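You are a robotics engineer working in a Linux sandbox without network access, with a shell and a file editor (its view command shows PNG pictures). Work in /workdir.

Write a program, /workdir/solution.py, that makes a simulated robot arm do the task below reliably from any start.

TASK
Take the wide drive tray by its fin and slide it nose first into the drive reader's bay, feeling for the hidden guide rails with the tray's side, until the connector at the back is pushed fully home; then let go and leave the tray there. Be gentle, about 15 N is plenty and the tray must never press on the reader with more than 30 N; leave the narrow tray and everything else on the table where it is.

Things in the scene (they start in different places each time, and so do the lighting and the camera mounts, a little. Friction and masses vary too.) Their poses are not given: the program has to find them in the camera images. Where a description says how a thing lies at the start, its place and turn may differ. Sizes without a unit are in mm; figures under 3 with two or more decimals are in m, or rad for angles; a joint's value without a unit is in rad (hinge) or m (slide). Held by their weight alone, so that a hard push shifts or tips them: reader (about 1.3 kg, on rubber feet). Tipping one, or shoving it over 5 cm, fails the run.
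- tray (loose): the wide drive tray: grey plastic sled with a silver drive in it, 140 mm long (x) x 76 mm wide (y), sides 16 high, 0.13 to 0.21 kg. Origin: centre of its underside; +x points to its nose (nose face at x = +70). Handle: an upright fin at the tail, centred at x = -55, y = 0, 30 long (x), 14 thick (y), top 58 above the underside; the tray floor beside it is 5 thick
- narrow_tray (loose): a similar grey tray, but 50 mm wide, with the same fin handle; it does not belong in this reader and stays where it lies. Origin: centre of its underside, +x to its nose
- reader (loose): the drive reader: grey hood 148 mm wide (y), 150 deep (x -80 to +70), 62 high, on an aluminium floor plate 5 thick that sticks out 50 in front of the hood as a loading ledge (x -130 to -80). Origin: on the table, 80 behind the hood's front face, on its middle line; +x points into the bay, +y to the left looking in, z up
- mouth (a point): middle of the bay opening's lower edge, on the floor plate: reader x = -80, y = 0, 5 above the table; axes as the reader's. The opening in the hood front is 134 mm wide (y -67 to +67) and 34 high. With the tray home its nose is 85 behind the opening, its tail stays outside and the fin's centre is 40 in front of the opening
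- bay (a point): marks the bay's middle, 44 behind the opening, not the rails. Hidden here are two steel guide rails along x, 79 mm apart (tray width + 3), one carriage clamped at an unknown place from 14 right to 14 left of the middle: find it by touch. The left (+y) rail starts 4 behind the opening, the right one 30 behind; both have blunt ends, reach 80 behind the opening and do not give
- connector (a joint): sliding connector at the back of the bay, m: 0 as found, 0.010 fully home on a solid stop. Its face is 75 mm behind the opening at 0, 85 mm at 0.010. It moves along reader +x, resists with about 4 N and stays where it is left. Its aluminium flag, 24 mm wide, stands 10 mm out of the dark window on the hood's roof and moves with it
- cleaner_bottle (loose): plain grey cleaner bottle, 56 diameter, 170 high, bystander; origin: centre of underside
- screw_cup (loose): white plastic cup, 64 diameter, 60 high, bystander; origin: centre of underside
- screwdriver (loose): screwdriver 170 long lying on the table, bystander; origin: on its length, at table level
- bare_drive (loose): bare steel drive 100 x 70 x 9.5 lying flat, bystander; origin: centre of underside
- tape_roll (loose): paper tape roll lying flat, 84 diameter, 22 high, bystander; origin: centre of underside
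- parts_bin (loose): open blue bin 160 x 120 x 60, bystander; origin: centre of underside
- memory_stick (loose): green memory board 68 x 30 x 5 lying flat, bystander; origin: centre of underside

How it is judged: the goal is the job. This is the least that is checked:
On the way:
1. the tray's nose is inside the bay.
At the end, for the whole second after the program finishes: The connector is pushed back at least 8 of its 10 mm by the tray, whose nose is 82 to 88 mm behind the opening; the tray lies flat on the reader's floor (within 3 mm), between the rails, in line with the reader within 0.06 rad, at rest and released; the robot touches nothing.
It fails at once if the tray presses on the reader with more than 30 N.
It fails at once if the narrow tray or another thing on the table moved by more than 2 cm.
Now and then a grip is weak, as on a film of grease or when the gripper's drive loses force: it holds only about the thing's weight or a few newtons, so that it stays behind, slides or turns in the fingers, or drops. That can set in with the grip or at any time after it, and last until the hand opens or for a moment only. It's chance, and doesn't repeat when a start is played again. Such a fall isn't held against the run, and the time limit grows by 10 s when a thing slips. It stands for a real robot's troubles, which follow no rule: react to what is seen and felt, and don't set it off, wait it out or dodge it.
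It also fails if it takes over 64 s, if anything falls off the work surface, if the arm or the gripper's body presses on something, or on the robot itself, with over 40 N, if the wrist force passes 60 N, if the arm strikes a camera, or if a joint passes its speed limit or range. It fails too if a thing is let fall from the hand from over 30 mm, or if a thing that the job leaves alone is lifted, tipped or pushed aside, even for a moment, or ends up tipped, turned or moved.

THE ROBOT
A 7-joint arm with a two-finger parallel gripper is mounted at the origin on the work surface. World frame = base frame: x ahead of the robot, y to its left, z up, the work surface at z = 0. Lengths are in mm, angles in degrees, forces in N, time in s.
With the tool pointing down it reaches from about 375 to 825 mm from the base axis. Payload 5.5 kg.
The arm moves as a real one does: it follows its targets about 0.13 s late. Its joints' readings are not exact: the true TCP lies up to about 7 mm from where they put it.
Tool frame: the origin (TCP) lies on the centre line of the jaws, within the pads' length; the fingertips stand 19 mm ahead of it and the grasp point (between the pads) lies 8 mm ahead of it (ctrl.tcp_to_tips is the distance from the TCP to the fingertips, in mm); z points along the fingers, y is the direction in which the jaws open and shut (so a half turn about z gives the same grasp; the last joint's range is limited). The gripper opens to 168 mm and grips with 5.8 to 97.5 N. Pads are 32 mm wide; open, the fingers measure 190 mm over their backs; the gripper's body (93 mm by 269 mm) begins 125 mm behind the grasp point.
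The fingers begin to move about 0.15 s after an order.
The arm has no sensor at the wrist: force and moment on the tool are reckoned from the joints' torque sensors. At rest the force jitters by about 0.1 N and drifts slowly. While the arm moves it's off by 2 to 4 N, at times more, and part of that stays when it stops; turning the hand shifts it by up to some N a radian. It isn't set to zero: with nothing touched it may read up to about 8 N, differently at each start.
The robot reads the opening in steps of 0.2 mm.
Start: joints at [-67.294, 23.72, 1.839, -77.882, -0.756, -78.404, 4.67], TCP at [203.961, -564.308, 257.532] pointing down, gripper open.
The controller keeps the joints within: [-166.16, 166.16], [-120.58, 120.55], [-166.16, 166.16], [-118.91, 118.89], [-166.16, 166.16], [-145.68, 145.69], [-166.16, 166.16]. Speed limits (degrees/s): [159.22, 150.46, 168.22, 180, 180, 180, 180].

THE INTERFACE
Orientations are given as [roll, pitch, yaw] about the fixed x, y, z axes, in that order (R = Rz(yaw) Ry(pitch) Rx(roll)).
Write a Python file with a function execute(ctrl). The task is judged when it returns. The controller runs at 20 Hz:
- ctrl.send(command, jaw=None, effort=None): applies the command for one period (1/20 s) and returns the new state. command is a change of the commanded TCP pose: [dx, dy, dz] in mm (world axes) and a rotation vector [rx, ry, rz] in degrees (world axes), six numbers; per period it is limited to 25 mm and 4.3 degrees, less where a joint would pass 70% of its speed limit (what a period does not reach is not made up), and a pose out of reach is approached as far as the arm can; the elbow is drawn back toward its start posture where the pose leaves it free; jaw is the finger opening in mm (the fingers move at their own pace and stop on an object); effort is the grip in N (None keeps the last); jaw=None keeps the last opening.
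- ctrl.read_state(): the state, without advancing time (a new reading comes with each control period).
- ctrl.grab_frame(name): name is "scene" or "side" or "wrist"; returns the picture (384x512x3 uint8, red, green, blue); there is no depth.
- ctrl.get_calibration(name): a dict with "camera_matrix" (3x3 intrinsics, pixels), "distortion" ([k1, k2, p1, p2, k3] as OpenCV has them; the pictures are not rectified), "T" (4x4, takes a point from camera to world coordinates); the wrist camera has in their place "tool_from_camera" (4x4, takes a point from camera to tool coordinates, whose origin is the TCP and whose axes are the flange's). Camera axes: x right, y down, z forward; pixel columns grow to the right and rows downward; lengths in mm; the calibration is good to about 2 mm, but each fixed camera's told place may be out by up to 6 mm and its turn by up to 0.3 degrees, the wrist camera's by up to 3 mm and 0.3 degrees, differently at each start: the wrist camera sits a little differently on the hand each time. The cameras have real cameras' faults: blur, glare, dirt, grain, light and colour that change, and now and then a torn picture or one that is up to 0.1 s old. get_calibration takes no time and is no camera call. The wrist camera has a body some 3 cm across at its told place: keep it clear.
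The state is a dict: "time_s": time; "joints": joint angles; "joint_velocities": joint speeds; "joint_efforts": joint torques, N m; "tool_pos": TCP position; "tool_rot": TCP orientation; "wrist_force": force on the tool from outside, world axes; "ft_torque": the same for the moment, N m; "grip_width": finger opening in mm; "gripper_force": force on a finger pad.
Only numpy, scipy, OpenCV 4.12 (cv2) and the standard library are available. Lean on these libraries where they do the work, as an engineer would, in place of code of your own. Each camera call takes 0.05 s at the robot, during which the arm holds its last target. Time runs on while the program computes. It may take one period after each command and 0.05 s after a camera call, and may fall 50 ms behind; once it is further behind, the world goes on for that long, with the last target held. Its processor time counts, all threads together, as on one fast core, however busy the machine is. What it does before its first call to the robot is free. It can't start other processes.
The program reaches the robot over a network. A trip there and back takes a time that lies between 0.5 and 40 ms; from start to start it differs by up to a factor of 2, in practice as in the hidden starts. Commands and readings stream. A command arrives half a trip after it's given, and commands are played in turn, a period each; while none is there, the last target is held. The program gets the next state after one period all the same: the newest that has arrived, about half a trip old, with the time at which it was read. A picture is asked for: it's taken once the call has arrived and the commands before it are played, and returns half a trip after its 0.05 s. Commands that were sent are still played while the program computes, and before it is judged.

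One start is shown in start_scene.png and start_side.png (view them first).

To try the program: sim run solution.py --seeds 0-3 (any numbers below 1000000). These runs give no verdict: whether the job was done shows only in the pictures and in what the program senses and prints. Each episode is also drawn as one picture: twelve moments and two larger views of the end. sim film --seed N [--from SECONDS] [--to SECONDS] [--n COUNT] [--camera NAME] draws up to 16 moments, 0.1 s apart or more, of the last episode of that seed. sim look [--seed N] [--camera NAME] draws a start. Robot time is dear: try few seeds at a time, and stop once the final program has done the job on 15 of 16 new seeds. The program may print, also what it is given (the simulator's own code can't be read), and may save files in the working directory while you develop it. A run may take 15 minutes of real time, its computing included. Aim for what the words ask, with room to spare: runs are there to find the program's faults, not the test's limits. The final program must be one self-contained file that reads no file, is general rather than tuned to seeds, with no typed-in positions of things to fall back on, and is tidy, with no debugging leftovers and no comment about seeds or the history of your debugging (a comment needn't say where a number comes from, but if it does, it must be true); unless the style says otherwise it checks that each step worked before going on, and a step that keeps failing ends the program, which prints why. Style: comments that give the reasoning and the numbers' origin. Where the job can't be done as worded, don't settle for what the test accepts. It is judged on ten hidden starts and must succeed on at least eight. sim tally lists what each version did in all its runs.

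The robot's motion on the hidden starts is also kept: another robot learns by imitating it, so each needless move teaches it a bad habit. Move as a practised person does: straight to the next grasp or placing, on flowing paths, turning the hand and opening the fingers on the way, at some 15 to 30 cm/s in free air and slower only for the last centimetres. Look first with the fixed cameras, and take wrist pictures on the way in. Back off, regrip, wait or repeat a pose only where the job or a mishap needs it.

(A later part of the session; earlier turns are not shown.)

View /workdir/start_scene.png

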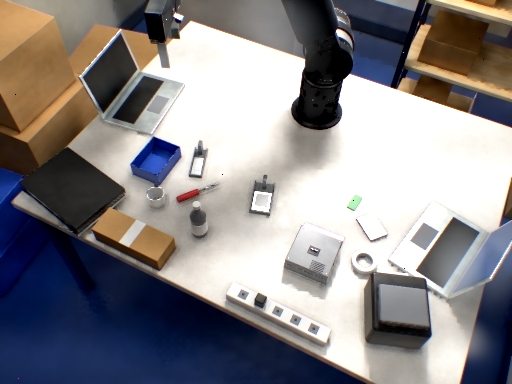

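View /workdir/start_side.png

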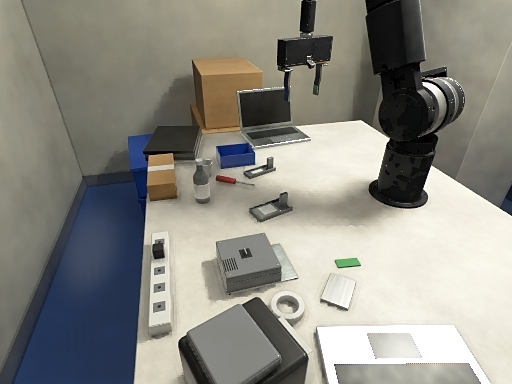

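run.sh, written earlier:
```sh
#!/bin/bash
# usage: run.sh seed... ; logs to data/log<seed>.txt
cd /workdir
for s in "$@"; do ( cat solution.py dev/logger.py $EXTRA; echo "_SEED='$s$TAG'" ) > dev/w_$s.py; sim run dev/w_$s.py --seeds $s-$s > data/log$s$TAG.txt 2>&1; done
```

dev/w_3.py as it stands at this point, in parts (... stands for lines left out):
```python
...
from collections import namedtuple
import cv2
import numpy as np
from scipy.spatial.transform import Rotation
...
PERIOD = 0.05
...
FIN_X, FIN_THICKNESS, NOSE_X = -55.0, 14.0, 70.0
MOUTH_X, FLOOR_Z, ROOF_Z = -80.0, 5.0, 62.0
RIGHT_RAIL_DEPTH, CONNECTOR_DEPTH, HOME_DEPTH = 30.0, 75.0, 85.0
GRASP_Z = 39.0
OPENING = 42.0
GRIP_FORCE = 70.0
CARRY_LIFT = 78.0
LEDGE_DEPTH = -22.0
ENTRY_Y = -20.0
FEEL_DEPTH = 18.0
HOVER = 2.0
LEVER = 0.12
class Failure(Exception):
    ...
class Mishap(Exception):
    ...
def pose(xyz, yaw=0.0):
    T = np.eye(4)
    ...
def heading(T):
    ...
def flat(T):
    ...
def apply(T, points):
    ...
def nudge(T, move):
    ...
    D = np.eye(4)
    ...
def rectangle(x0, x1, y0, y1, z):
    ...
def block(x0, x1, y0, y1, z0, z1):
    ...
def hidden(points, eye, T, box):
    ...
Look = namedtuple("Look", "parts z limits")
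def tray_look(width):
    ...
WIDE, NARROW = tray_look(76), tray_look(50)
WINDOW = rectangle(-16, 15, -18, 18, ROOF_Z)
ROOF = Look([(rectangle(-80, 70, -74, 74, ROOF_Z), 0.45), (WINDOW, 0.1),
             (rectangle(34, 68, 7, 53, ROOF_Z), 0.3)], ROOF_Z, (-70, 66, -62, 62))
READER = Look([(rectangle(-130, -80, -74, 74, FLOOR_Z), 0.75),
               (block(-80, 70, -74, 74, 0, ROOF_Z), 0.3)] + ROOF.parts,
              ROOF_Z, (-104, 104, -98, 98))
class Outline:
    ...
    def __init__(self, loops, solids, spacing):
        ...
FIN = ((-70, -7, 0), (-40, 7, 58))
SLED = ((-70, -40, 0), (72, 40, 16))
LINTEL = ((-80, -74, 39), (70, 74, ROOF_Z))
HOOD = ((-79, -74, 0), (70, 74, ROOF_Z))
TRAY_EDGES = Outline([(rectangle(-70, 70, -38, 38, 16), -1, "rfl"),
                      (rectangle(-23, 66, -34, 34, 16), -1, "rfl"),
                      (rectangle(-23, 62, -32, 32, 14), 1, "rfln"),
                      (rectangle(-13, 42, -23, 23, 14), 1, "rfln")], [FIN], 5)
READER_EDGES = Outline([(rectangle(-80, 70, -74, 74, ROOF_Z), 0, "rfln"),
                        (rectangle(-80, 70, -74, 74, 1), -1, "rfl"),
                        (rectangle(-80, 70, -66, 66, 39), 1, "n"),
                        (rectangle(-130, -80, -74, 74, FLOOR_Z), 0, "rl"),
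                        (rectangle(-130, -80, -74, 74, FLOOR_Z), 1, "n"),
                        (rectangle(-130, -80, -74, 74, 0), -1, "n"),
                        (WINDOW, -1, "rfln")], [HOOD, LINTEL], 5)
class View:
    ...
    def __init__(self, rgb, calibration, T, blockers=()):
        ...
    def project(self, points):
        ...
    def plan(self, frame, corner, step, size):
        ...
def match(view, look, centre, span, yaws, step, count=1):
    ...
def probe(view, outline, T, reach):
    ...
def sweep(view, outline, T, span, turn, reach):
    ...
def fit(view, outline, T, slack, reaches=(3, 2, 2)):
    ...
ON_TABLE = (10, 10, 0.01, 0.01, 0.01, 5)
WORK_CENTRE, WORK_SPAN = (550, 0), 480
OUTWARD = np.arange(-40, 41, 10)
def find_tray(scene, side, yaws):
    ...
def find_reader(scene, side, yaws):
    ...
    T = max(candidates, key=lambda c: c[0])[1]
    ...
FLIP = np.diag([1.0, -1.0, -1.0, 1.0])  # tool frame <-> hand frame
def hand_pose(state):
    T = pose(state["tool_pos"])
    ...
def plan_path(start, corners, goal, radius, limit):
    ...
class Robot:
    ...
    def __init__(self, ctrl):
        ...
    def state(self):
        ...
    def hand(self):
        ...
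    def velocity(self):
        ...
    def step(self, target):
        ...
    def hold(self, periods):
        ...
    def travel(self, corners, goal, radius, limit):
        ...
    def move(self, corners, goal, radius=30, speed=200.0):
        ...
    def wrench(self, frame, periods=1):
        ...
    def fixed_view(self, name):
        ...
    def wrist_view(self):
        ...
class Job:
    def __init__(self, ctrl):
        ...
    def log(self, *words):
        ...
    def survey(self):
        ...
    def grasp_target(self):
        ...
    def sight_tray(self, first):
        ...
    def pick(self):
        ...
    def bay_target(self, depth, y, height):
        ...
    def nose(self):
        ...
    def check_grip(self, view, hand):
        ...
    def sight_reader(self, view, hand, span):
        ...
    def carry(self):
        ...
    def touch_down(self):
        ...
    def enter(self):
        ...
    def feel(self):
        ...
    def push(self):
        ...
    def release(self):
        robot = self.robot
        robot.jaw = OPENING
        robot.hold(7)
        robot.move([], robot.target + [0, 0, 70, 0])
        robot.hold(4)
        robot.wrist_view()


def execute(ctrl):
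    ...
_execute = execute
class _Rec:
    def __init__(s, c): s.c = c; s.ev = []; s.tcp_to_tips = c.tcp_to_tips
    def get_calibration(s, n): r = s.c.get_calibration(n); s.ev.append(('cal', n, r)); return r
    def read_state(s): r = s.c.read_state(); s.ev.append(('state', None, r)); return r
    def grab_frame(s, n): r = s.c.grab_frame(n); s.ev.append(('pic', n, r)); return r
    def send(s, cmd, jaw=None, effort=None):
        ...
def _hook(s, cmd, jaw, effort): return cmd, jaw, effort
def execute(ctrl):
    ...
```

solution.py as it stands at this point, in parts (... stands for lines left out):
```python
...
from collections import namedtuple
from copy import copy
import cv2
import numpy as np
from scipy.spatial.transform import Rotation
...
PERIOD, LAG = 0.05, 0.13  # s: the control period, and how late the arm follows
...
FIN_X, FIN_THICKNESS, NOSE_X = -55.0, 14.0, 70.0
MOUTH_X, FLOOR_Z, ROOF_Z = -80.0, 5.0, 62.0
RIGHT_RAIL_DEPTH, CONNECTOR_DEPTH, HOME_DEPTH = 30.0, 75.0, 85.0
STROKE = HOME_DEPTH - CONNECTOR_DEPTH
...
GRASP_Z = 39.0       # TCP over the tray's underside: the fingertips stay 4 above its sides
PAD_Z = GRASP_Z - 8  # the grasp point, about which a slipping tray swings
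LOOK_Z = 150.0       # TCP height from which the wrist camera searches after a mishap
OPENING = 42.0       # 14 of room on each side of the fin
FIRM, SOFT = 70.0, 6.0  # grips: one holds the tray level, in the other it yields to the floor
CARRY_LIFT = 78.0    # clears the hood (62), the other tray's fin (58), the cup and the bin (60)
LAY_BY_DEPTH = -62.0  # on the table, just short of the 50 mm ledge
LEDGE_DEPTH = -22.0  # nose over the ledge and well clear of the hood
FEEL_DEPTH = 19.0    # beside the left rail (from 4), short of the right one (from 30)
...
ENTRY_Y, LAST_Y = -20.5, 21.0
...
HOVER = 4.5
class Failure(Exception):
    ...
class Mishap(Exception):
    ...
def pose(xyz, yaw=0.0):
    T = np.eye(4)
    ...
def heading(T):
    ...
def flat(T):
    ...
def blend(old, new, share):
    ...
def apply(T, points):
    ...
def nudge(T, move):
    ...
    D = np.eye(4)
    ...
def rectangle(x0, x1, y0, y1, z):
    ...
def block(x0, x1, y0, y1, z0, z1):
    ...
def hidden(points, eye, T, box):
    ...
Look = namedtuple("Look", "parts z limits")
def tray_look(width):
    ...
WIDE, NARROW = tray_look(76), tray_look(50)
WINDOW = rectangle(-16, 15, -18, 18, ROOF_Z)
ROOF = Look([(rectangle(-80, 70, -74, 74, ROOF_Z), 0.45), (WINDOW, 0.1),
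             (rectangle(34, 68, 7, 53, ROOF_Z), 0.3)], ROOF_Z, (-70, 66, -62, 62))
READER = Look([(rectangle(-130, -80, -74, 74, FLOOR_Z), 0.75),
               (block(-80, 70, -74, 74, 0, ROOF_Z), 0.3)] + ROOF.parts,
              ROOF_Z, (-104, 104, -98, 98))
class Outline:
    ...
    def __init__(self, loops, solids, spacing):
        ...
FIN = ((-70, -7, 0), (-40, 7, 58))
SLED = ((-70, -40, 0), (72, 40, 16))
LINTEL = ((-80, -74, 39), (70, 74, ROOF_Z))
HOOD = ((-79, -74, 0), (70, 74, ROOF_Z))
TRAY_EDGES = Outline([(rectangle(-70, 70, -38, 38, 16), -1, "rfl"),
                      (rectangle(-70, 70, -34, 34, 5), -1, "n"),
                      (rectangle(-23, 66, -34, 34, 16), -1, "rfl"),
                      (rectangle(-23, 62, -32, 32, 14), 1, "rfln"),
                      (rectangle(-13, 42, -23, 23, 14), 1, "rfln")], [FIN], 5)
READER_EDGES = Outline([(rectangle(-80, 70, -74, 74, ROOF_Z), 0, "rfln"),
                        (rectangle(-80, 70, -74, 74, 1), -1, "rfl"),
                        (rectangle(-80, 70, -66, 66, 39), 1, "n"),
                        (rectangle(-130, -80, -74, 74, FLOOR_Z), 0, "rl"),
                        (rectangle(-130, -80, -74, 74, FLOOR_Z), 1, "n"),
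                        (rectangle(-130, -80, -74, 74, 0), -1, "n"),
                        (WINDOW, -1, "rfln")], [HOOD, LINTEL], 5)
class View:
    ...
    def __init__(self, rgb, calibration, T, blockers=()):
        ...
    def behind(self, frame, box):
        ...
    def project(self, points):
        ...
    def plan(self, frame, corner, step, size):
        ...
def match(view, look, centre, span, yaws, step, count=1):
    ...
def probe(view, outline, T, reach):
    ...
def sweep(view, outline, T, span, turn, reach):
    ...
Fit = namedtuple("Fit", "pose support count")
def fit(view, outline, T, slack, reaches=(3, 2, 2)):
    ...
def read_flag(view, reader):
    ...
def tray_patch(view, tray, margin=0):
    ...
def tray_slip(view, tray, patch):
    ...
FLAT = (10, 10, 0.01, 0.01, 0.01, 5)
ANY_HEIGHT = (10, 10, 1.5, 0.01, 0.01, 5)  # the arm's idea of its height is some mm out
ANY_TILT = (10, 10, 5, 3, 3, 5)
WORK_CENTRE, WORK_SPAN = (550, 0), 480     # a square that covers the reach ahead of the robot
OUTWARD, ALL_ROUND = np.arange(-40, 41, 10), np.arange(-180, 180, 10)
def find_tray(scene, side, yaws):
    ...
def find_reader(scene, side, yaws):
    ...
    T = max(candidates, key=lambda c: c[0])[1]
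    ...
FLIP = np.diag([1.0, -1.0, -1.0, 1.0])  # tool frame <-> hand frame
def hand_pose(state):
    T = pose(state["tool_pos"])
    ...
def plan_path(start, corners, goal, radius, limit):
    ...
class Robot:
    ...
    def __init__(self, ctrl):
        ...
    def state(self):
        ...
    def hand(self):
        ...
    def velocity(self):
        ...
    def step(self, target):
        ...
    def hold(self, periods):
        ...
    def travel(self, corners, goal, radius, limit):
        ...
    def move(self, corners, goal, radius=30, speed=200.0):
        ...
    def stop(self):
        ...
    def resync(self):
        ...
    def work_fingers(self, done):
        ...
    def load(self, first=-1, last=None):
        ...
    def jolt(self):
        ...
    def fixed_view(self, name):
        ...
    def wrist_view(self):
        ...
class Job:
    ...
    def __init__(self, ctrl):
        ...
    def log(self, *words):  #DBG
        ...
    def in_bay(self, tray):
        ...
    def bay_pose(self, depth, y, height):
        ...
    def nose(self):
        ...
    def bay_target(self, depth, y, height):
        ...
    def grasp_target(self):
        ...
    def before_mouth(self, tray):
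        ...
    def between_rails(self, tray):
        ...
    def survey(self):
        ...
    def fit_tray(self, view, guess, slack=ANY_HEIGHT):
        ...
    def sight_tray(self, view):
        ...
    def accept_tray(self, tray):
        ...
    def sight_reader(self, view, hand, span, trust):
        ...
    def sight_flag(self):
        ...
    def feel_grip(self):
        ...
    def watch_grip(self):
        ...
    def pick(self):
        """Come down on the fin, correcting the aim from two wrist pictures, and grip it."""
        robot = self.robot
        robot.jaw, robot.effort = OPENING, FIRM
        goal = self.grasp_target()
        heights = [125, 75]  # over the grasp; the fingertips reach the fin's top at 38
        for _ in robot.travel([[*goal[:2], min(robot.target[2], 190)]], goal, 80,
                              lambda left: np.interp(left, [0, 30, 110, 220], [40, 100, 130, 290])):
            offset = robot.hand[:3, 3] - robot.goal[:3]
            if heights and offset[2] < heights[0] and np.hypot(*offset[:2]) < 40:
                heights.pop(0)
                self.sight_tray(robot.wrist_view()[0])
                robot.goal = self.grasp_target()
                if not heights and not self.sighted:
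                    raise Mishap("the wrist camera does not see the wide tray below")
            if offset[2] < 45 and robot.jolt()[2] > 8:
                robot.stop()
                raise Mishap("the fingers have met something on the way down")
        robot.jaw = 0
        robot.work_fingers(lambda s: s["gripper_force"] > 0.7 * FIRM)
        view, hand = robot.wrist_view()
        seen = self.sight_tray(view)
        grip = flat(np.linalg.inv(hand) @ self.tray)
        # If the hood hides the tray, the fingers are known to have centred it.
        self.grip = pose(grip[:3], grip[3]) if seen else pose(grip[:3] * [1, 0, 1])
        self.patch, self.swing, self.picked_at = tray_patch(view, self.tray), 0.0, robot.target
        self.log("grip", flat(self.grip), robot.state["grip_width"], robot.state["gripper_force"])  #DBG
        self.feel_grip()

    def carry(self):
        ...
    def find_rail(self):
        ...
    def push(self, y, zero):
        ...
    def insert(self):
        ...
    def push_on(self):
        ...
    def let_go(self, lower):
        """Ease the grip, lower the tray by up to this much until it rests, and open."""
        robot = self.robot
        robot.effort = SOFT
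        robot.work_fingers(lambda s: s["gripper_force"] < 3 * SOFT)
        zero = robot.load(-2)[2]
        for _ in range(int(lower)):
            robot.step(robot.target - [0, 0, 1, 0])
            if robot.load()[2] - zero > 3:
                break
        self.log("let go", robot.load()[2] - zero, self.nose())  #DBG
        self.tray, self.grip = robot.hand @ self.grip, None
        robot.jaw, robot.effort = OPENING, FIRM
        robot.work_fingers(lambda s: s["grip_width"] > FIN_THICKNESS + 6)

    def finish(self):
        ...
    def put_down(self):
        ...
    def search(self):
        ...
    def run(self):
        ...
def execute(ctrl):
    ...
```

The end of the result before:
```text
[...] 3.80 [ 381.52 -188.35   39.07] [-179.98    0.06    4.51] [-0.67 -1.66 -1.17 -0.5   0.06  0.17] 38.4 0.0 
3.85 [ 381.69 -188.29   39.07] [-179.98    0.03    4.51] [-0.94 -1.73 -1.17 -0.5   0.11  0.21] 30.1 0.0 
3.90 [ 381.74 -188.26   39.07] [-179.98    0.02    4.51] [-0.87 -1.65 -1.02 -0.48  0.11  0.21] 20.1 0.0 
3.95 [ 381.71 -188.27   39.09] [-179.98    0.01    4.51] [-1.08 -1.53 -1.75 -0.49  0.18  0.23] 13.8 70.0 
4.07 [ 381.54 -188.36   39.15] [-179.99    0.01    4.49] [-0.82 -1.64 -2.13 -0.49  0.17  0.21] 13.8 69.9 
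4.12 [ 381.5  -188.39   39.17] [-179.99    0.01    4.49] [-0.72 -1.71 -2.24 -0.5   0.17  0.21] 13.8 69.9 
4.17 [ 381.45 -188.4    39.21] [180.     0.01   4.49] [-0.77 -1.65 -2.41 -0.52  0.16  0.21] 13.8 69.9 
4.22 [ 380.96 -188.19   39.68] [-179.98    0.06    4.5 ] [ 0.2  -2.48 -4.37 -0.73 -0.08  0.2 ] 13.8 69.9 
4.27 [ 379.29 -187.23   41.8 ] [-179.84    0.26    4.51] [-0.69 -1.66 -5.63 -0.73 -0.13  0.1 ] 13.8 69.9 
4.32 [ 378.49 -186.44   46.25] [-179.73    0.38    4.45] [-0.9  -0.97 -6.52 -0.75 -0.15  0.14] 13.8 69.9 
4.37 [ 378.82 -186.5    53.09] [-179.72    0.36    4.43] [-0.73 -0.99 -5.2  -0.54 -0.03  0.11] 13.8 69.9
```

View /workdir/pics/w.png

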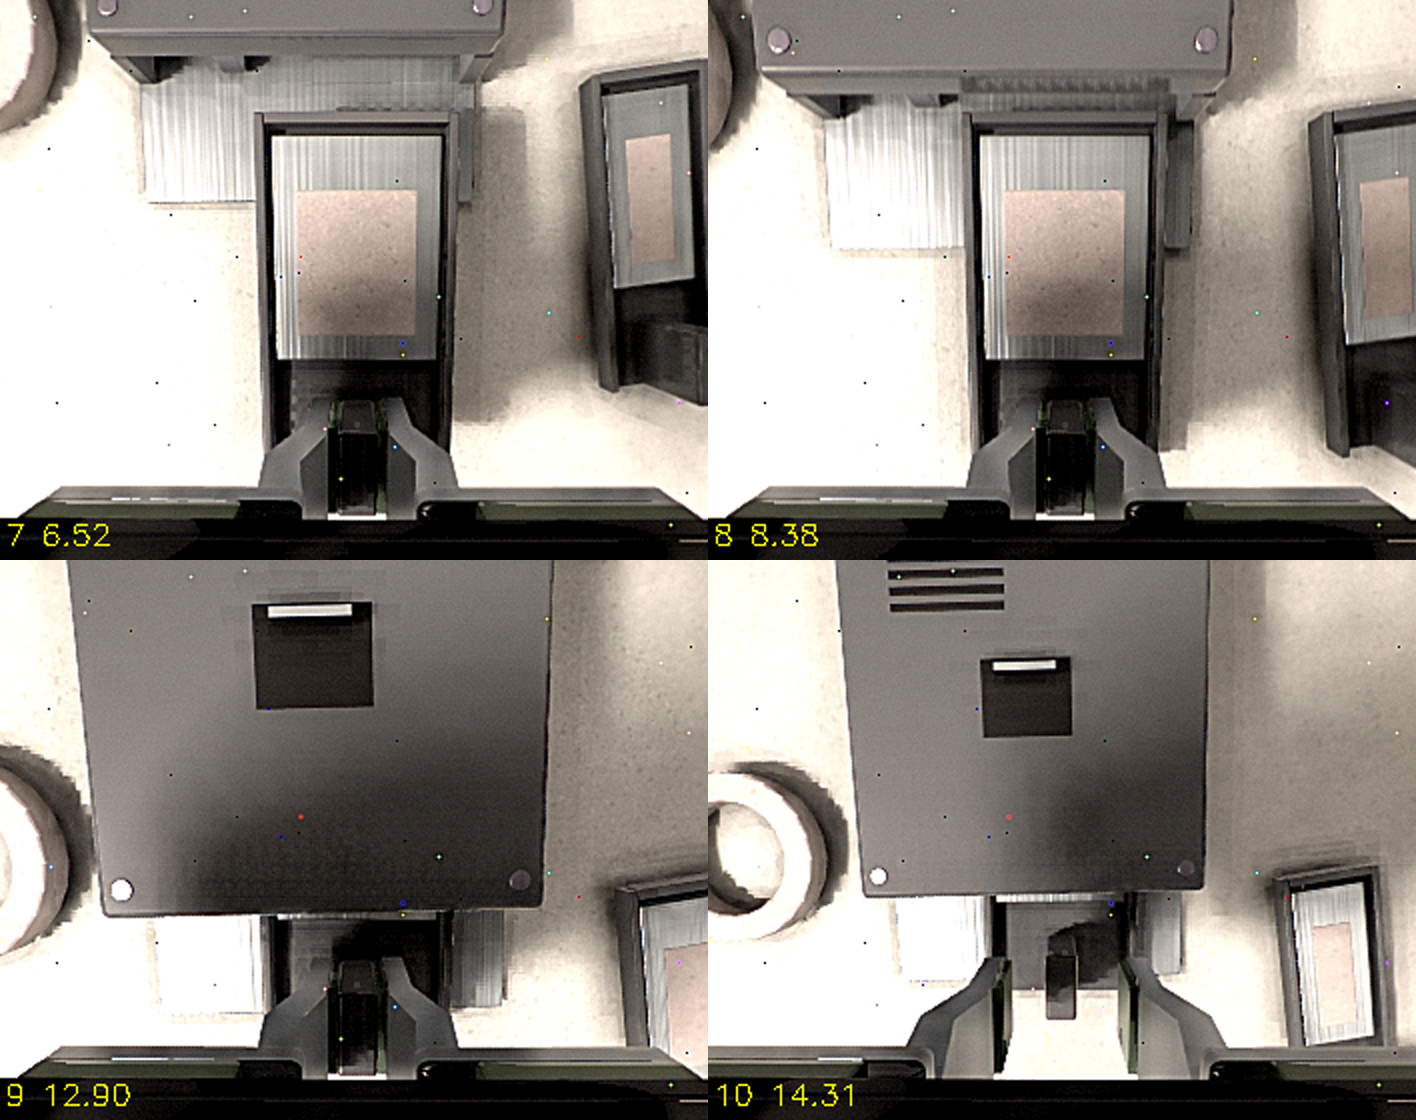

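```bash
cd /workdir; python - <<'E'
s=open('solution.py').read()
s=s.replace('''        robot.jaw, robot.effort = OPENING, FIRM
        robot.work_fingers(lambda s: s["grip_width"]''','''        robot.jaw = OPENING
        robot.work_fingers(lambda s: s["grip_width"]''')
open('solution.py','w').write(s)
E
for s in 1 6 7 8; do dev/run.sh $s & done; wait; for s in 9 10 11 12; do dev/run.sh $s & done; wait; for s in 1 6 7 8 9 10 11 12; do grep -vE '  (feel|push) |in hand|tray cand|printed|drawn|1 run' data/log$s.txt; done
```

```text
seed 1: ran (16.05 s, 0.09 s of it while the program computed)
  peaks (forces smoothed over 0.04 s; joint_speed as a share of its limit): {'wrist_N': 9.13, 'joint_speed': 0.25}
      reader [1.81, 1.04, 1.15, 1.03] [634.2 101.3   0.   10.4] 0.68 [632.1 100.9   0.   12.5] 0.54
     2.48 tray [ 479.31 -173.48    0.7     0.32] 0.78 208 [  26.44   58.27 -136.39]
     2.90 tray [ 479.83 -173.29    1.97    0.49] 0.84 206 [ -26.68   -7.39 -120.77]
     4.12 tray [ 480.72 -170.64    2.96    0.51] 0.92 202 [ 5.79 -2.2   2.57]
     4.12 grip [ 57.96   2.3  -37.94   0.02] 13.77 70.0
     5.98 reader [626.92 100.67   2.96  11.49] [632.93 104.14   2.96  10.67] 0.54 [-16.15  32.36 -74.85]
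     6.35 reader [629.92 102.4    2.96  11.08] [632.91 104.36   2.96  10.6 ] 0.56 [  -5.49    5.14 -100.9 ]
     7.55 floor -1.05 [1.69 0.54 5.48]
     8.18 reader [631.42 103.38   2.96  10.84] [632.97 103.88   2.96  10.49] 0.54 [56.39 11.82 -3.61]
    10.07 rail -3.83 [ 0.38 -2.86 -0.12]
    12.32 met 74.8
    13.12 pushed 85.27 [-4.68 -0.48 -0.75] 4.5
    13.19 reader [632.35 103.68   2.96  10.63] [632.62 103.06   2.96  10.66] 0.75 [ 3.9   0.49 -0.81]
    13.19 flag 10.75
    13.54 let go 1.85 [85.8  -5.49  4.09]
    14.61 reader [632.62 103.06   2.96  10.66] [632.67 103.16   2.96  10.7 ] 0.85 [-1.97 -3.8  50.43]
    14.61 flag 10.75
    The tray is home and released.
seed 6: stopped at 9.68 s: the program stopped with an error, or used up its computing time (9.68 s, 0.07 s of it while the program computed)
  peaks (forces smoothed over 0.04 s; joint_speed as a share of its limit): {'wrist_N': 6.74, 'joint_speed': 0.34}
    Traceback (most recent call last):
      File "/workdir/dev/w_6.py", line 905, in run
        self.carry()
        ~~~~~~~~~~^^
      File "/workdir/dev/w_6.py", line 711, in carry
        self.sight_reader(*self.watch_grip(), 9, 0.5)
                           ~~~~~~~~~~~~~~~^^
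      File "/workdir/dev/w_6.py", line 663, in watch_grip
        raise Mishap("the tray has slipped in the fingers")
    program.Mishap: the tray has slipped in the fingers
    
    During handling of the above exception, another exception occurred:
    
    Traceback (most recent call last):
      File "/workdir/dev/w_6.py", line 940, in execute
        _execute(r)
        ~~~~~~~~^^^
      File "/workdir/dev/w_6.py", line 921, in execute
        Job(ctrl).run()
        ~~~~~~~~~~~~~^^
      File "/workdir/dev/w_6.py", line 914, in run
        self.search()
        ~~~~~~~~~~~^^
      File "/workdir/dev/w_6.py", line 895, in search
        self.log("found", self.in_bay(self.tray), np.degrees(np.arccos(tilted[2, 2])), self.level)  #DBG
        ~~~~~~~~^^^^^^^^^^^^^^^^^^^^^^^^^^^^^^^^^^^^^^^^^^^^^^^^^^^^^^^^^^^^^^^^^^^^^^^^^^^^^^^^^^
      File "/workdir/dev/w_6.py", line 553, in log
        print("%5.2f" % self.robot.state["time_s"], *[np.round(w, 2) if not isinstance(w, (str, type(None))) else w for w in words])  #DBG
                                                      ~~~~~~~~^^^^^^
    numpy._core._exceptions._UFuncOutputCastingError: Cannot cast ufunc 'multiply' output from dtype('float64') to dtype('bool') with casting rule 'same_kind'
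      reader [1.63, 1.18, 0.95, 0.83] [631.5 224.7  -0.   -3.1] 0.57 [627.6 229.2  -0.   -2.7] 0.56
     2.32 tray [ 466.98 -238.06    2.77    1.12] 0.77 208 [  37.41   69.54 -143.3 ]
     2.78 tray [ 467.6  -237.91    4.33    1.22] 0.79 207 [ -17.69   -1.99 -115.47]
     3.95 tray [ 468.1  -237.8     5.45    1.4 ] 0.82 202 [ 0.66 -0.5   1.32]
     3.95 grip [ 57.61  -0.65 -37.66   0.17] 13.77 70.0
    Gripping afresh: the tray has slipped in the fingers.
     8.21 let go 0.31 [-61.64 -20.41  -2.32]
     9.68 reader [621.55 222.86   5.45  -2.93] [627.02 229.78   5.45  -2.66] 0.66 [-2.51 -3.46  1.44]
     9.68 search [[ -66.41  -25.74   -5.9    -0.23    0.92  212.  ]
     [-171.32  183.75   -5.     99.11    0.11  177.  ]
     [ -62.16   78.7    -4.74  -83.69    0.15  224.  ]
     [   5.08  -26.8    -2.13   -0.63    0.35  211.  ]
     [  21.32  -26.8    -1.17   -0.51    0.37  171.  ]
     [  21.31  -26.81   -1.17   -0.52    0.37  171.  ]
     [  30.91  -26.77   -0.45   -0.41    0.36  159.  ]
     [  41.15  -26.9    -0.56   -0.41    0.32  134.  ]
     [  52.28  -26.97   -0.42   -0.38    0.22  118.  ]
     [  66.1   -26.51   -0.18   -0.08    0.32   96.  ]
     [  72.66  -26.47   -0.08   -0.01    0.31   86.  ]
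     [  85.68  -26.75   -0.19   -0.16    0.36   64.  ]]
seed 7: ran (16.71 s, 0.09 s of it while the program computed)
  peaks (forces smoothed over 0.04 s; joint_speed as a share of its limit): {'wrist_N': 8.56, 'joint_speed': 0.2}
      reader [1.7, 1.14, 1.14, 0.94] [674.6  69.7   0.    0.7] 0.52 [682.6  66.8  -0.    1.4] 0.72
     2.03 tray [ 475.57 -340.73    1.83  -15.78] 0.8 226 [  38.67   53.96 -143.36]
     2.50 tray [ 475.93 -340.57    2.23  -15.72] 0.86 208 [   6.49    1.88 -123.32]
     3.67 tray [ 476.6  -339.4     2.86  -15.78] 0.83 202 [-2.26  1.6  -0.11]
     3.67 grip [ 57.23   0.99 -38.24  -0.06] 13.77 69.96
     6.20 reader [684.73  66.9    2.86   1.05] [685.01  69.12   2.86   1.96] 0.52 [-21.5   12.8  -89.93]
     6.52 reader [684.87  68.01   2.86   1.5 ] [684.89  68.9    2.86   1.84] 0.54 [ -1.22  -7.83 -86.74]
     7.67 floor -0.62 [1.07 0.5  4.43]
     8.28 reader [684.88  68.45   2.86   1.67] [683.27  69.22   2.86   1.87] 0.48 [50.96  5.95 -5.18]
    10.73 rail 2.27 [ 0.04 -2.22  0.35]
    12.98 met 74.34
    13.78 pushed 84.86 [-4.97  0.3   0.23] 4.5
    13.85 reader [683.91  68.91   2.86   1.79] [685.05  68.02   2.86   1.61] 0.8 [ 2.33  0.07 -0.34]
    13.85 flag 9.75
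    14.20 let go 2.33 [84.06  0.79  3.95]
    15.27 reader [685.05  68.02   2.86   1.61] [685.29  67.94   2.86   1.53] 0.82 [-2.5  -1.81 48.2 ]
    15.27 flag 9.25
    The tray is home and released.
seed 8: ran (17.36 s, 0.07 s of it while the program computed)
  peaks (forces smoothed over 0.04 s; joint_speed as a share of its limit): {'wrist_N': 8.13, 'joint_speed': 0.18}
      reader [1.74, 1.12, 0.97, 1.07] [715.8  88.8  -0.    5.3] 0.58 [705.9  82.2  -0.    7.2] 0.63
     2.02 tray [ 441.76 -305.62    0.62  -19.16] 0.72 208 [  46.47   71.37 -140.11]
     2.48 tray [ 442.34 -305.23    1.42  -19.31] 0.75 206 [ -15.48    2.7  -118.91]
     3.64 tray [ 442.82 -304.74    2.45  -19.49] 0.7 202 [-3.36  2.   -0.15]
     3.64 grip [ 57.28   0.43 -37.84  -0.18] 13.77 70.0
     5.96 reader [707.47  90.71   2.45   6.22] [708.59  91.82   2.45   6.46] 0.56 [ 33.93 103.47 -84.77]
     6.33 reader [708.03  91.26   2.45   6.34] [709.72  94.69   2.45   7.73] 0.52 [ -8.36  -2.74 -97.2 ]
     7.42 floor 0.05 [1.67 0.8  4.57]
     8.04 reader [708.87  92.98   2.45   7.03] [709.2   93.3    2.45   6.94] 0.53 [51.27  5.12 -5.14]
    11.34 rail 11.64 [-0.09 -2.53 -0.32]
    13.64 met 75.16
    14.44 pushed 85.74 [-3.81 -0.8  -2.02] 4.5
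    14.51 reader [709.07  93.17   2.45   6.98] [709.54  92.64   2.45   6.89] 0.78 [ 3.65  0.34 -0.09]
    14.51 flag 11.25
    14.86 let go 1.71 [85.94  9.65  4.08]
    15.93 reader [709.54  92.64   2.45   6.89] [709.39  92.5    2.45   6.84] 0.83 [-3.12  1.13 46.31]
    15.93 flag 11.25
    The tray is home and released.
seed 9: stopped at 16.16 s: the program stopped with an error, or used up its computing time (16.16 s, 0.08 s of it while the program computed)
  peaks (forces smoothed over 0.04 s; joint_speed as a share of its limit): {'wrist_N': 7.25, 'joint_speed': 0.24}
      reader [1.25, 1.71, 1.06, 1.06] [700.3  57.4   0.    6.4] 0.55 [710.1  68.2  -0.    6.5] 0.61
     2.73 tray [ 527.67 -139.16    2.05  -34.95] 0.77 212 [  25.96   60.62 -144.71]
     3.19 tray [ 527.76 -138.64    2.5   -34.77] 0.76 207 [  -7.43  -11.93 -119.55]
     4.36 tray [ 526.92 -140.75    3.79  -34.63] 0.86 202 [ 3.83 -0.12  2.1 ]
     4.36 grip [ 57.37  -0.93 -37.52   0.13] 13.77 69.96
     6.01 reader [699.26  46.85   3.79   6.5 ] [707.42  50.83   3.79   6.91] 0.67 [  0.9   82.14 -87.67]
     6.33 reader [703.34  48.84   3.79   6.7 ] [707.7   49.47   3.79   7.76] 0.49 [ 12.79  -2.35 -90.47]
     7.48 floor -0.24 [ 1.39 -0.29  4.87]
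     8.10 reader [705.52  49.16   3.79   7.23] [707.02  51.72   3.79   6.56] 0.45 [50.77  6.05 -5.29]
    11.15 rail 8.98 [-0.23 -1.82 -0.04]
      File "/workdir/dev/w_9.py", line 909, in run
        return self.finish()
               ~~~~~~~~~~~^^
      File "/workdir/dev/w_9.py", line 827, in finish
        raise Mishap("the connector is only %.1f mm in" % self.connector)
    program.Mishap: the connector is only 5.8 mm in
    
    During handling of the above exception, another exception occurred:
    
    Traceback (most recent call last):
      File "/workdir/dev/w_9.py", line 940, in execute
        _execute(r)
        ~~~~~~~~^^^
      File "/workdir/dev/w_9.py", line 921, in execute
        Job(ctrl).run()
        ~~~~~~~~~~~~~^^
      File "/workdir/dev/w_9.py", line 914, in run
        self.search()
        ~~~~~~~~~~~^^
      File "/workdir/dev/w_9.py", line 895, in search
        self.log("found", self.in_bay(self.tray), np.degrees(np.arccos(tilted[2, 2])), self.level)  #DBG
        ~~~~~~~~^^^^^^^^^^^^^^^^^^^^^^^^^^^^^^^^^^^^^^^^^^^^^^^^^^^^^^^^^^^^^^^^^^^^^^^^^^^^^^^^^^
      File "/workdir/dev/w_9.py", line 553, in log
        print("%5.2f" % self.robot.state["time_s"], *[np.round(w, 2) if not isinstance(w, (str, type(None))) else w for w in words])  #DBG
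                                                      ~~~~~~~~^^^^^^
    numpy._core._exceptions._UFuncOutputCastingError: Cannot cast ufunc 'multiply' output from dtype('float64') to dtype('bool') with casting rule 'same_kind'
    
    13.45 met 74.88
    14.20 pushed 85.23 [-3.48 -0.17 -1.25] 4.5
    14.27 reader [706.42  50.69   3.79   6.83] [711.73  52.02   3.79   6.89] 0.82 [ 4.72  0.42 -0.45]
    14.27 flag 5.75
    14.33 reader [711.73  52.02   3.79   6.89] [711.69  52.04   3.79   6.93] 0.78 [ 0.79 -0.21 -0.12]
    14.33 flag 5.75
    Gripping afresh: the connector is only 5.8 mm in.
    14.58 let go 0.37 [80.48  6.06  4.94]
    16.15 reader [711.69  52.04   3.79   6.93] [710.82  52.05   3.79   6.72] 0.56 [ 5.46  4.65 -0.25]
    16.15 search [[-83.7  167.56  -4.76  71.18   0.01  67.  ]
     [162.71  26.98  -4.76  93.24   0.     0.  ]
     [ 80.95   9.34  -4.2    2.33   0.61  66.  ]
     [ 11.5    6.03   0.17   0.13   0.36 134.  ]
     [ 11.5    6.04   0.15   0.14   0.36 134.  ]
     [ 28.77   6.1    0.26   0.17   0.36 126.  ]
     [ 31.98   6.07   0.33   0.13   0.4  121.  ]
     [ 45.89   6.24   0.03   0.28   0.39 107.  ]
     [ 55.04   6.34  -0.06   0.33   0.41  93.  ]
     [ 71.45   6.71   0.05   0.51   0.42  79.  ]
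     [ 81.06   6.31   0.66   0.2    0.73  63.  ]
     [ 81.03  10.36   1.37   0.11   0.84  63.  ]]
seed 10: stopped at 6.33 s: the program stopped with an error, or used up its computing time (6.33 s, 0.06 s of it while the program computed)
  peaks (forces smoothed over 0.04 s; joint_speed as a share of its limit): {'wrist_N': 8.82, 'joint_speed': 0.23}
    Traceback (most recent call last):
      File "/workdir/dev/w_10.py", line 905, in run
        self.carry()
        ~~~~~~~~~~^^
      File "/workdir/dev/w_10.py", line 708, in carry
        wait = 0 if self.feel_grip() else wait - 1
                    ~~~~~~~~~~~~~~^^
      File "/workdir/dev/w_10.py", line 651, in feel_grip
        raise Mishap("the grip has gone weak")
    program.Mishap: the grip has gone weak
    
    During handling of the above exception, another exception occurred:
    
    Traceback (most recent call last):
      File "/workdir/dev/w_10.py", line 940, in execute
        _execute(r)
        ~~~~~~~~^^^
      File "/workdir/dev/w_10.py", line 921, in execute
        Job(ctrl).run()
        ~~~~~~~~~~~~~^^
      File "/workdir/dev/w_10.py", line 914, in run
        self.search()
        ~~~~~~~~~~~^^
      File "/workdir/dev/w_10.py", line 895, in search
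        self.log("found", self.in_bay(self.tray), np.degrees(np.arccos(tilted[2, 2])), self.level)  #DBG
        ~~~~~~~~^^^^^^^^^^^^^^^^^^^^^^^^^^^^^^^^^^^^^^^^^^^^^^^^^^^^^^^^^^^^^^^^^^^^^^^^^^^^^^^^^^
      File "/workdir/dev/w_10.py", line 553, in log
        print("%5.2f" % self.robot.state["time_s"], *[np.round(w, 2) if not isinstance(w, (str, type(None))) else w for w in words])  #DBG
                                                      ~~~~~~~~^^^^^^
    numpy._core._exceptions._UFuncOutputCastingError: Cannot cast ufunc 'multiply' output from dtype('float64') to dtype('bool') with casting rule 'same_kind'
      reader [1.82, 1.15, 1.03, 1.04] [673.9 146.2  -0.   -8.6] 0.65 [670.2 147.2  -0.   -8.3] 0.77
     2.01 tray [ 389.75 -345.02   -0.07   -4.75] 0.71 209 [  42.49   65.14 -133.31]
     2.48 tray [ 390.23 -344.93    0.4    -4.61] 0.78 208 [ -14.99   -6.78 -123.73]
     3.65 tray [ 390.78 -341.79    1.     -4.54] 0.79 202 [-2.62  1.6   0.16]
     3.65 grip [ 56.99   2.26 -38.36   0.07] 13.77 69.99
    Gripping afresh: the grip has gone weak.
     4.85 let go 0.32 [ -51.32 -516.17   -2.2 ]
     6.33 search [[ -51.85 -515.63   -5.37    4.04    0.77  212.  ]
     [  45.56 -521.14   -4.91   94.11    0.4    74.  ]
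     [  51.01 -736.64   -5.06  -90.83    0.14   90.  ]]
seed 11: stopped at 10.46 s: the program stopped with an error, or used up its computing time (10.46 s, 0.07 s of it while the program computed)
  peaks (forces smoothed over 0.04 s; joint_speed as a share of its limit): {'wrist_N': 3.7, 'joint_speed': 0.24}
    Traceback (most recent call last):
      File "/workdir/dev/w_11.py", line 905, in run
        self.carry()
        ~~~~~~~~~~^^
      File "/workdir/dev/w_11.py", line 720, in carry
        self.watch_grip()
        ~~~~~~~~~~~~~~~^^
      File "/workdir/dev/w_11.py", line 663, in watch_grip
        raise Mishap("the tray has slipped in the fingers")
    program.Mishap: the tray has slipped in the fingers
    
    During handling of the above exception, another exception occurred:
    
    Traceback (most recent call last):
      File "/workdir/dev/w_11.py", line 940, in execute
        _execute(r)
        ~~~~~~~~^^^
      File "/workdir/dev/w_11.py", line 921, in execute
        Job(ctrl).run()
        ~~~~~~~~~~~~~^^
      File "/workdir/dev/w_11.py", line 914, in run
        self.search()
        ~~~~~~~~~~~^^
      File "/workdir/dev/w_11.py", line 895, in search
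        self.log("found", self.in_bay(self.tray), np.degrees(np.arccos(tilted[2, 2])), self.level)  #DBG
        ~~~~~~~~^^^^^^^^^^^^^^^^^^^^^^^^^^^^^^^^^^^^^^^^^^^^^^^^^^^^^^^^^^^^^^^^^^^^^^^^^^^^^^^^^^
      File "/workdir/dev/w_11.py", line 553, in log
        print("%5.2f" % self.robot.state["time_s"], *[np.round(w, 2) if not isinstance(w, (str, type(None))) else w for w in words])  #DBG
                                                      ~~~~~~~~^^^^^^
    numpy._core._exceptions._UFuncOutputCastingError: Cannot cast ufunc 'multiply' output from dtype('float64') to dtype('bool') with casting rule 'same_kind'
      reader [1.56, 1.1, 1.12, 0.81] [672.7 100.   -0.  -10.8] 0.55 [682.   98.2  -0.  -10.3] 0.72
     2.41 tray [ 501.59 -381.03    2.     19.11] 0.92 213 [  36.07   30.16 -144.8 ]
     2.88 tray [ 501.72 -380.62    2.71   19.22] 0.93 208 [  -1.95    8.54 -119.14]
     4.04 tray [ 502.03 -380.3     2.9    19.25] 0.92 202 [ 0.8  -1.02  1.48]
     4.04 grip [ 56.65  -1.35 -38.59   0.03] 13.77 69.96
    Gripping afresh: the tray has slipped in the fingers.
     8.98 let go 0.55 [-61.52 -20.4   -2.28]
    10.45 reader [673.1  101.26   2.9  -10.53] [675.11 103.91   2.9  -10.79] 0.71 [-3.27 -2.88  1.84]
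    10.45 search [[ -63.42  -24.31   -7.12    0.13    0.85  212.  ]
     [-123.4  -130.52   -4.46  126.11    0.12  224.  ]
     [-228.59   92.33   -5.05  126.67    0.11   99.  ]
     [   7.36  -25.71   -2.42   -0.9     0.37  226.  ]
     [  18.15  -26.27   -1.32   -1.19    0.33  183.  ]
     [  23.54  -26.37   -1.45   -1.2     0.37  177.  ]
     [  37.16  -24.32   -0.56    2.      0.28  150.  ]
     [  40.95  -28.71   -0.57   -0.07    0.39  142.  ]
     [  48.6   -29.01   -0.3    -0.21    0.36  133.  ]
     [  68.9   -28.98   -0.39   -0.13    0.38   98.  ]
     [  68.88  -28.92   -0.43   -0.09    0.38   98.  ]
     [  88.03  -28.28   -0.32    0.37    0.36   68.  ]]
seed 12: ran (18.67 s, 0.08 s of it while the program computed)
  peaks (forces smoothed over 0.04 s; joint_speed as a share of its limit): {'wrist_N': 8.22, 'joint_speed': 0.43}
      reader [1.83, 1.07, 1.16, 1.07] [653.5 253.8  -0.   -8.2] 0.58 [648.  251.9  -0.   -6.9] 0.78
     2.87 tray [462.96 -64.74   1.89  26.02] 0.76 209 [  19.99   51.99 -128.12]
     3.33 tray [463.17 -64.33   1.87  26.1 ] 0.8 206 [ -12.78    0.42 -111.82]
     4.44 tray [463.62 -63.85   3.35  25.96] 0.82 202 [-0.56 -0.87  0.28]
     4.44 grip [ 55.77   0.38 -37.96  -0.14] 13.77 70.0
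     6.81 reader [646.86 252.15   3.35  -7.57] [649.42 256.63   3.35  -7.28] 0.48 [  6.57  75.18 -93.96]
     7.12 reader [648.14 254.39   3.35  -7.43] [649.53 255.56   3.35  -7.44] 0.55 [ -0.13   3.82 -91.99]
     8.22 floor 0.39 [0.75 0.04 4.74]
     8.83 reader [648.83 254.98   3.35  -7.43] [650.4  258.94   3.35  -5.82] 0.48 [ 62.98 -23.41  -1.89]
    10.28 rail -8.26 [-0.86 -1.11 -0.72]
    The tray has not found its way between the rails; backing out.
    11.89 reader [649.77 257.36   3.35  -6.47] [651.22 256.23   3.35  -7.04] 0.58 [-33.83 -25.14   3.32]
    12.46 reader [650.93 256.46   3.35  -6.92] [651.44 258.82   3.35  -5.5 ] 0.48 [ 54.32 -13.21  -6.93]
    12.81 rail -20.05 [ 0.85 -1.22 -0.07]
    The tray has not found its way between the rails; backing out.
    14.57 reader [651.24 257.87   3.35  -6.07] [652.36 256.08   3.35  -6.7 ] 0.54 [-46.22  15.09   0.49]
    15.13 reader [652.14 256.44   3.35  -6.57] [652.57 257.83   3.35  -5.27] 0.39 [ 53.69 -12.34  -7.74]
    15.48 rail -19.85 [-0.59 -1.77  0.15]
    The tray has not found its way between the rails; backing out.
    17.25 reader [652.4  257.27   3.35  -5.79] [652.26 257.32   3.35  -5.75] 0.53 [-45.13  13.51   0.64]
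    Stopped: the tray does not go in between the rails.
```

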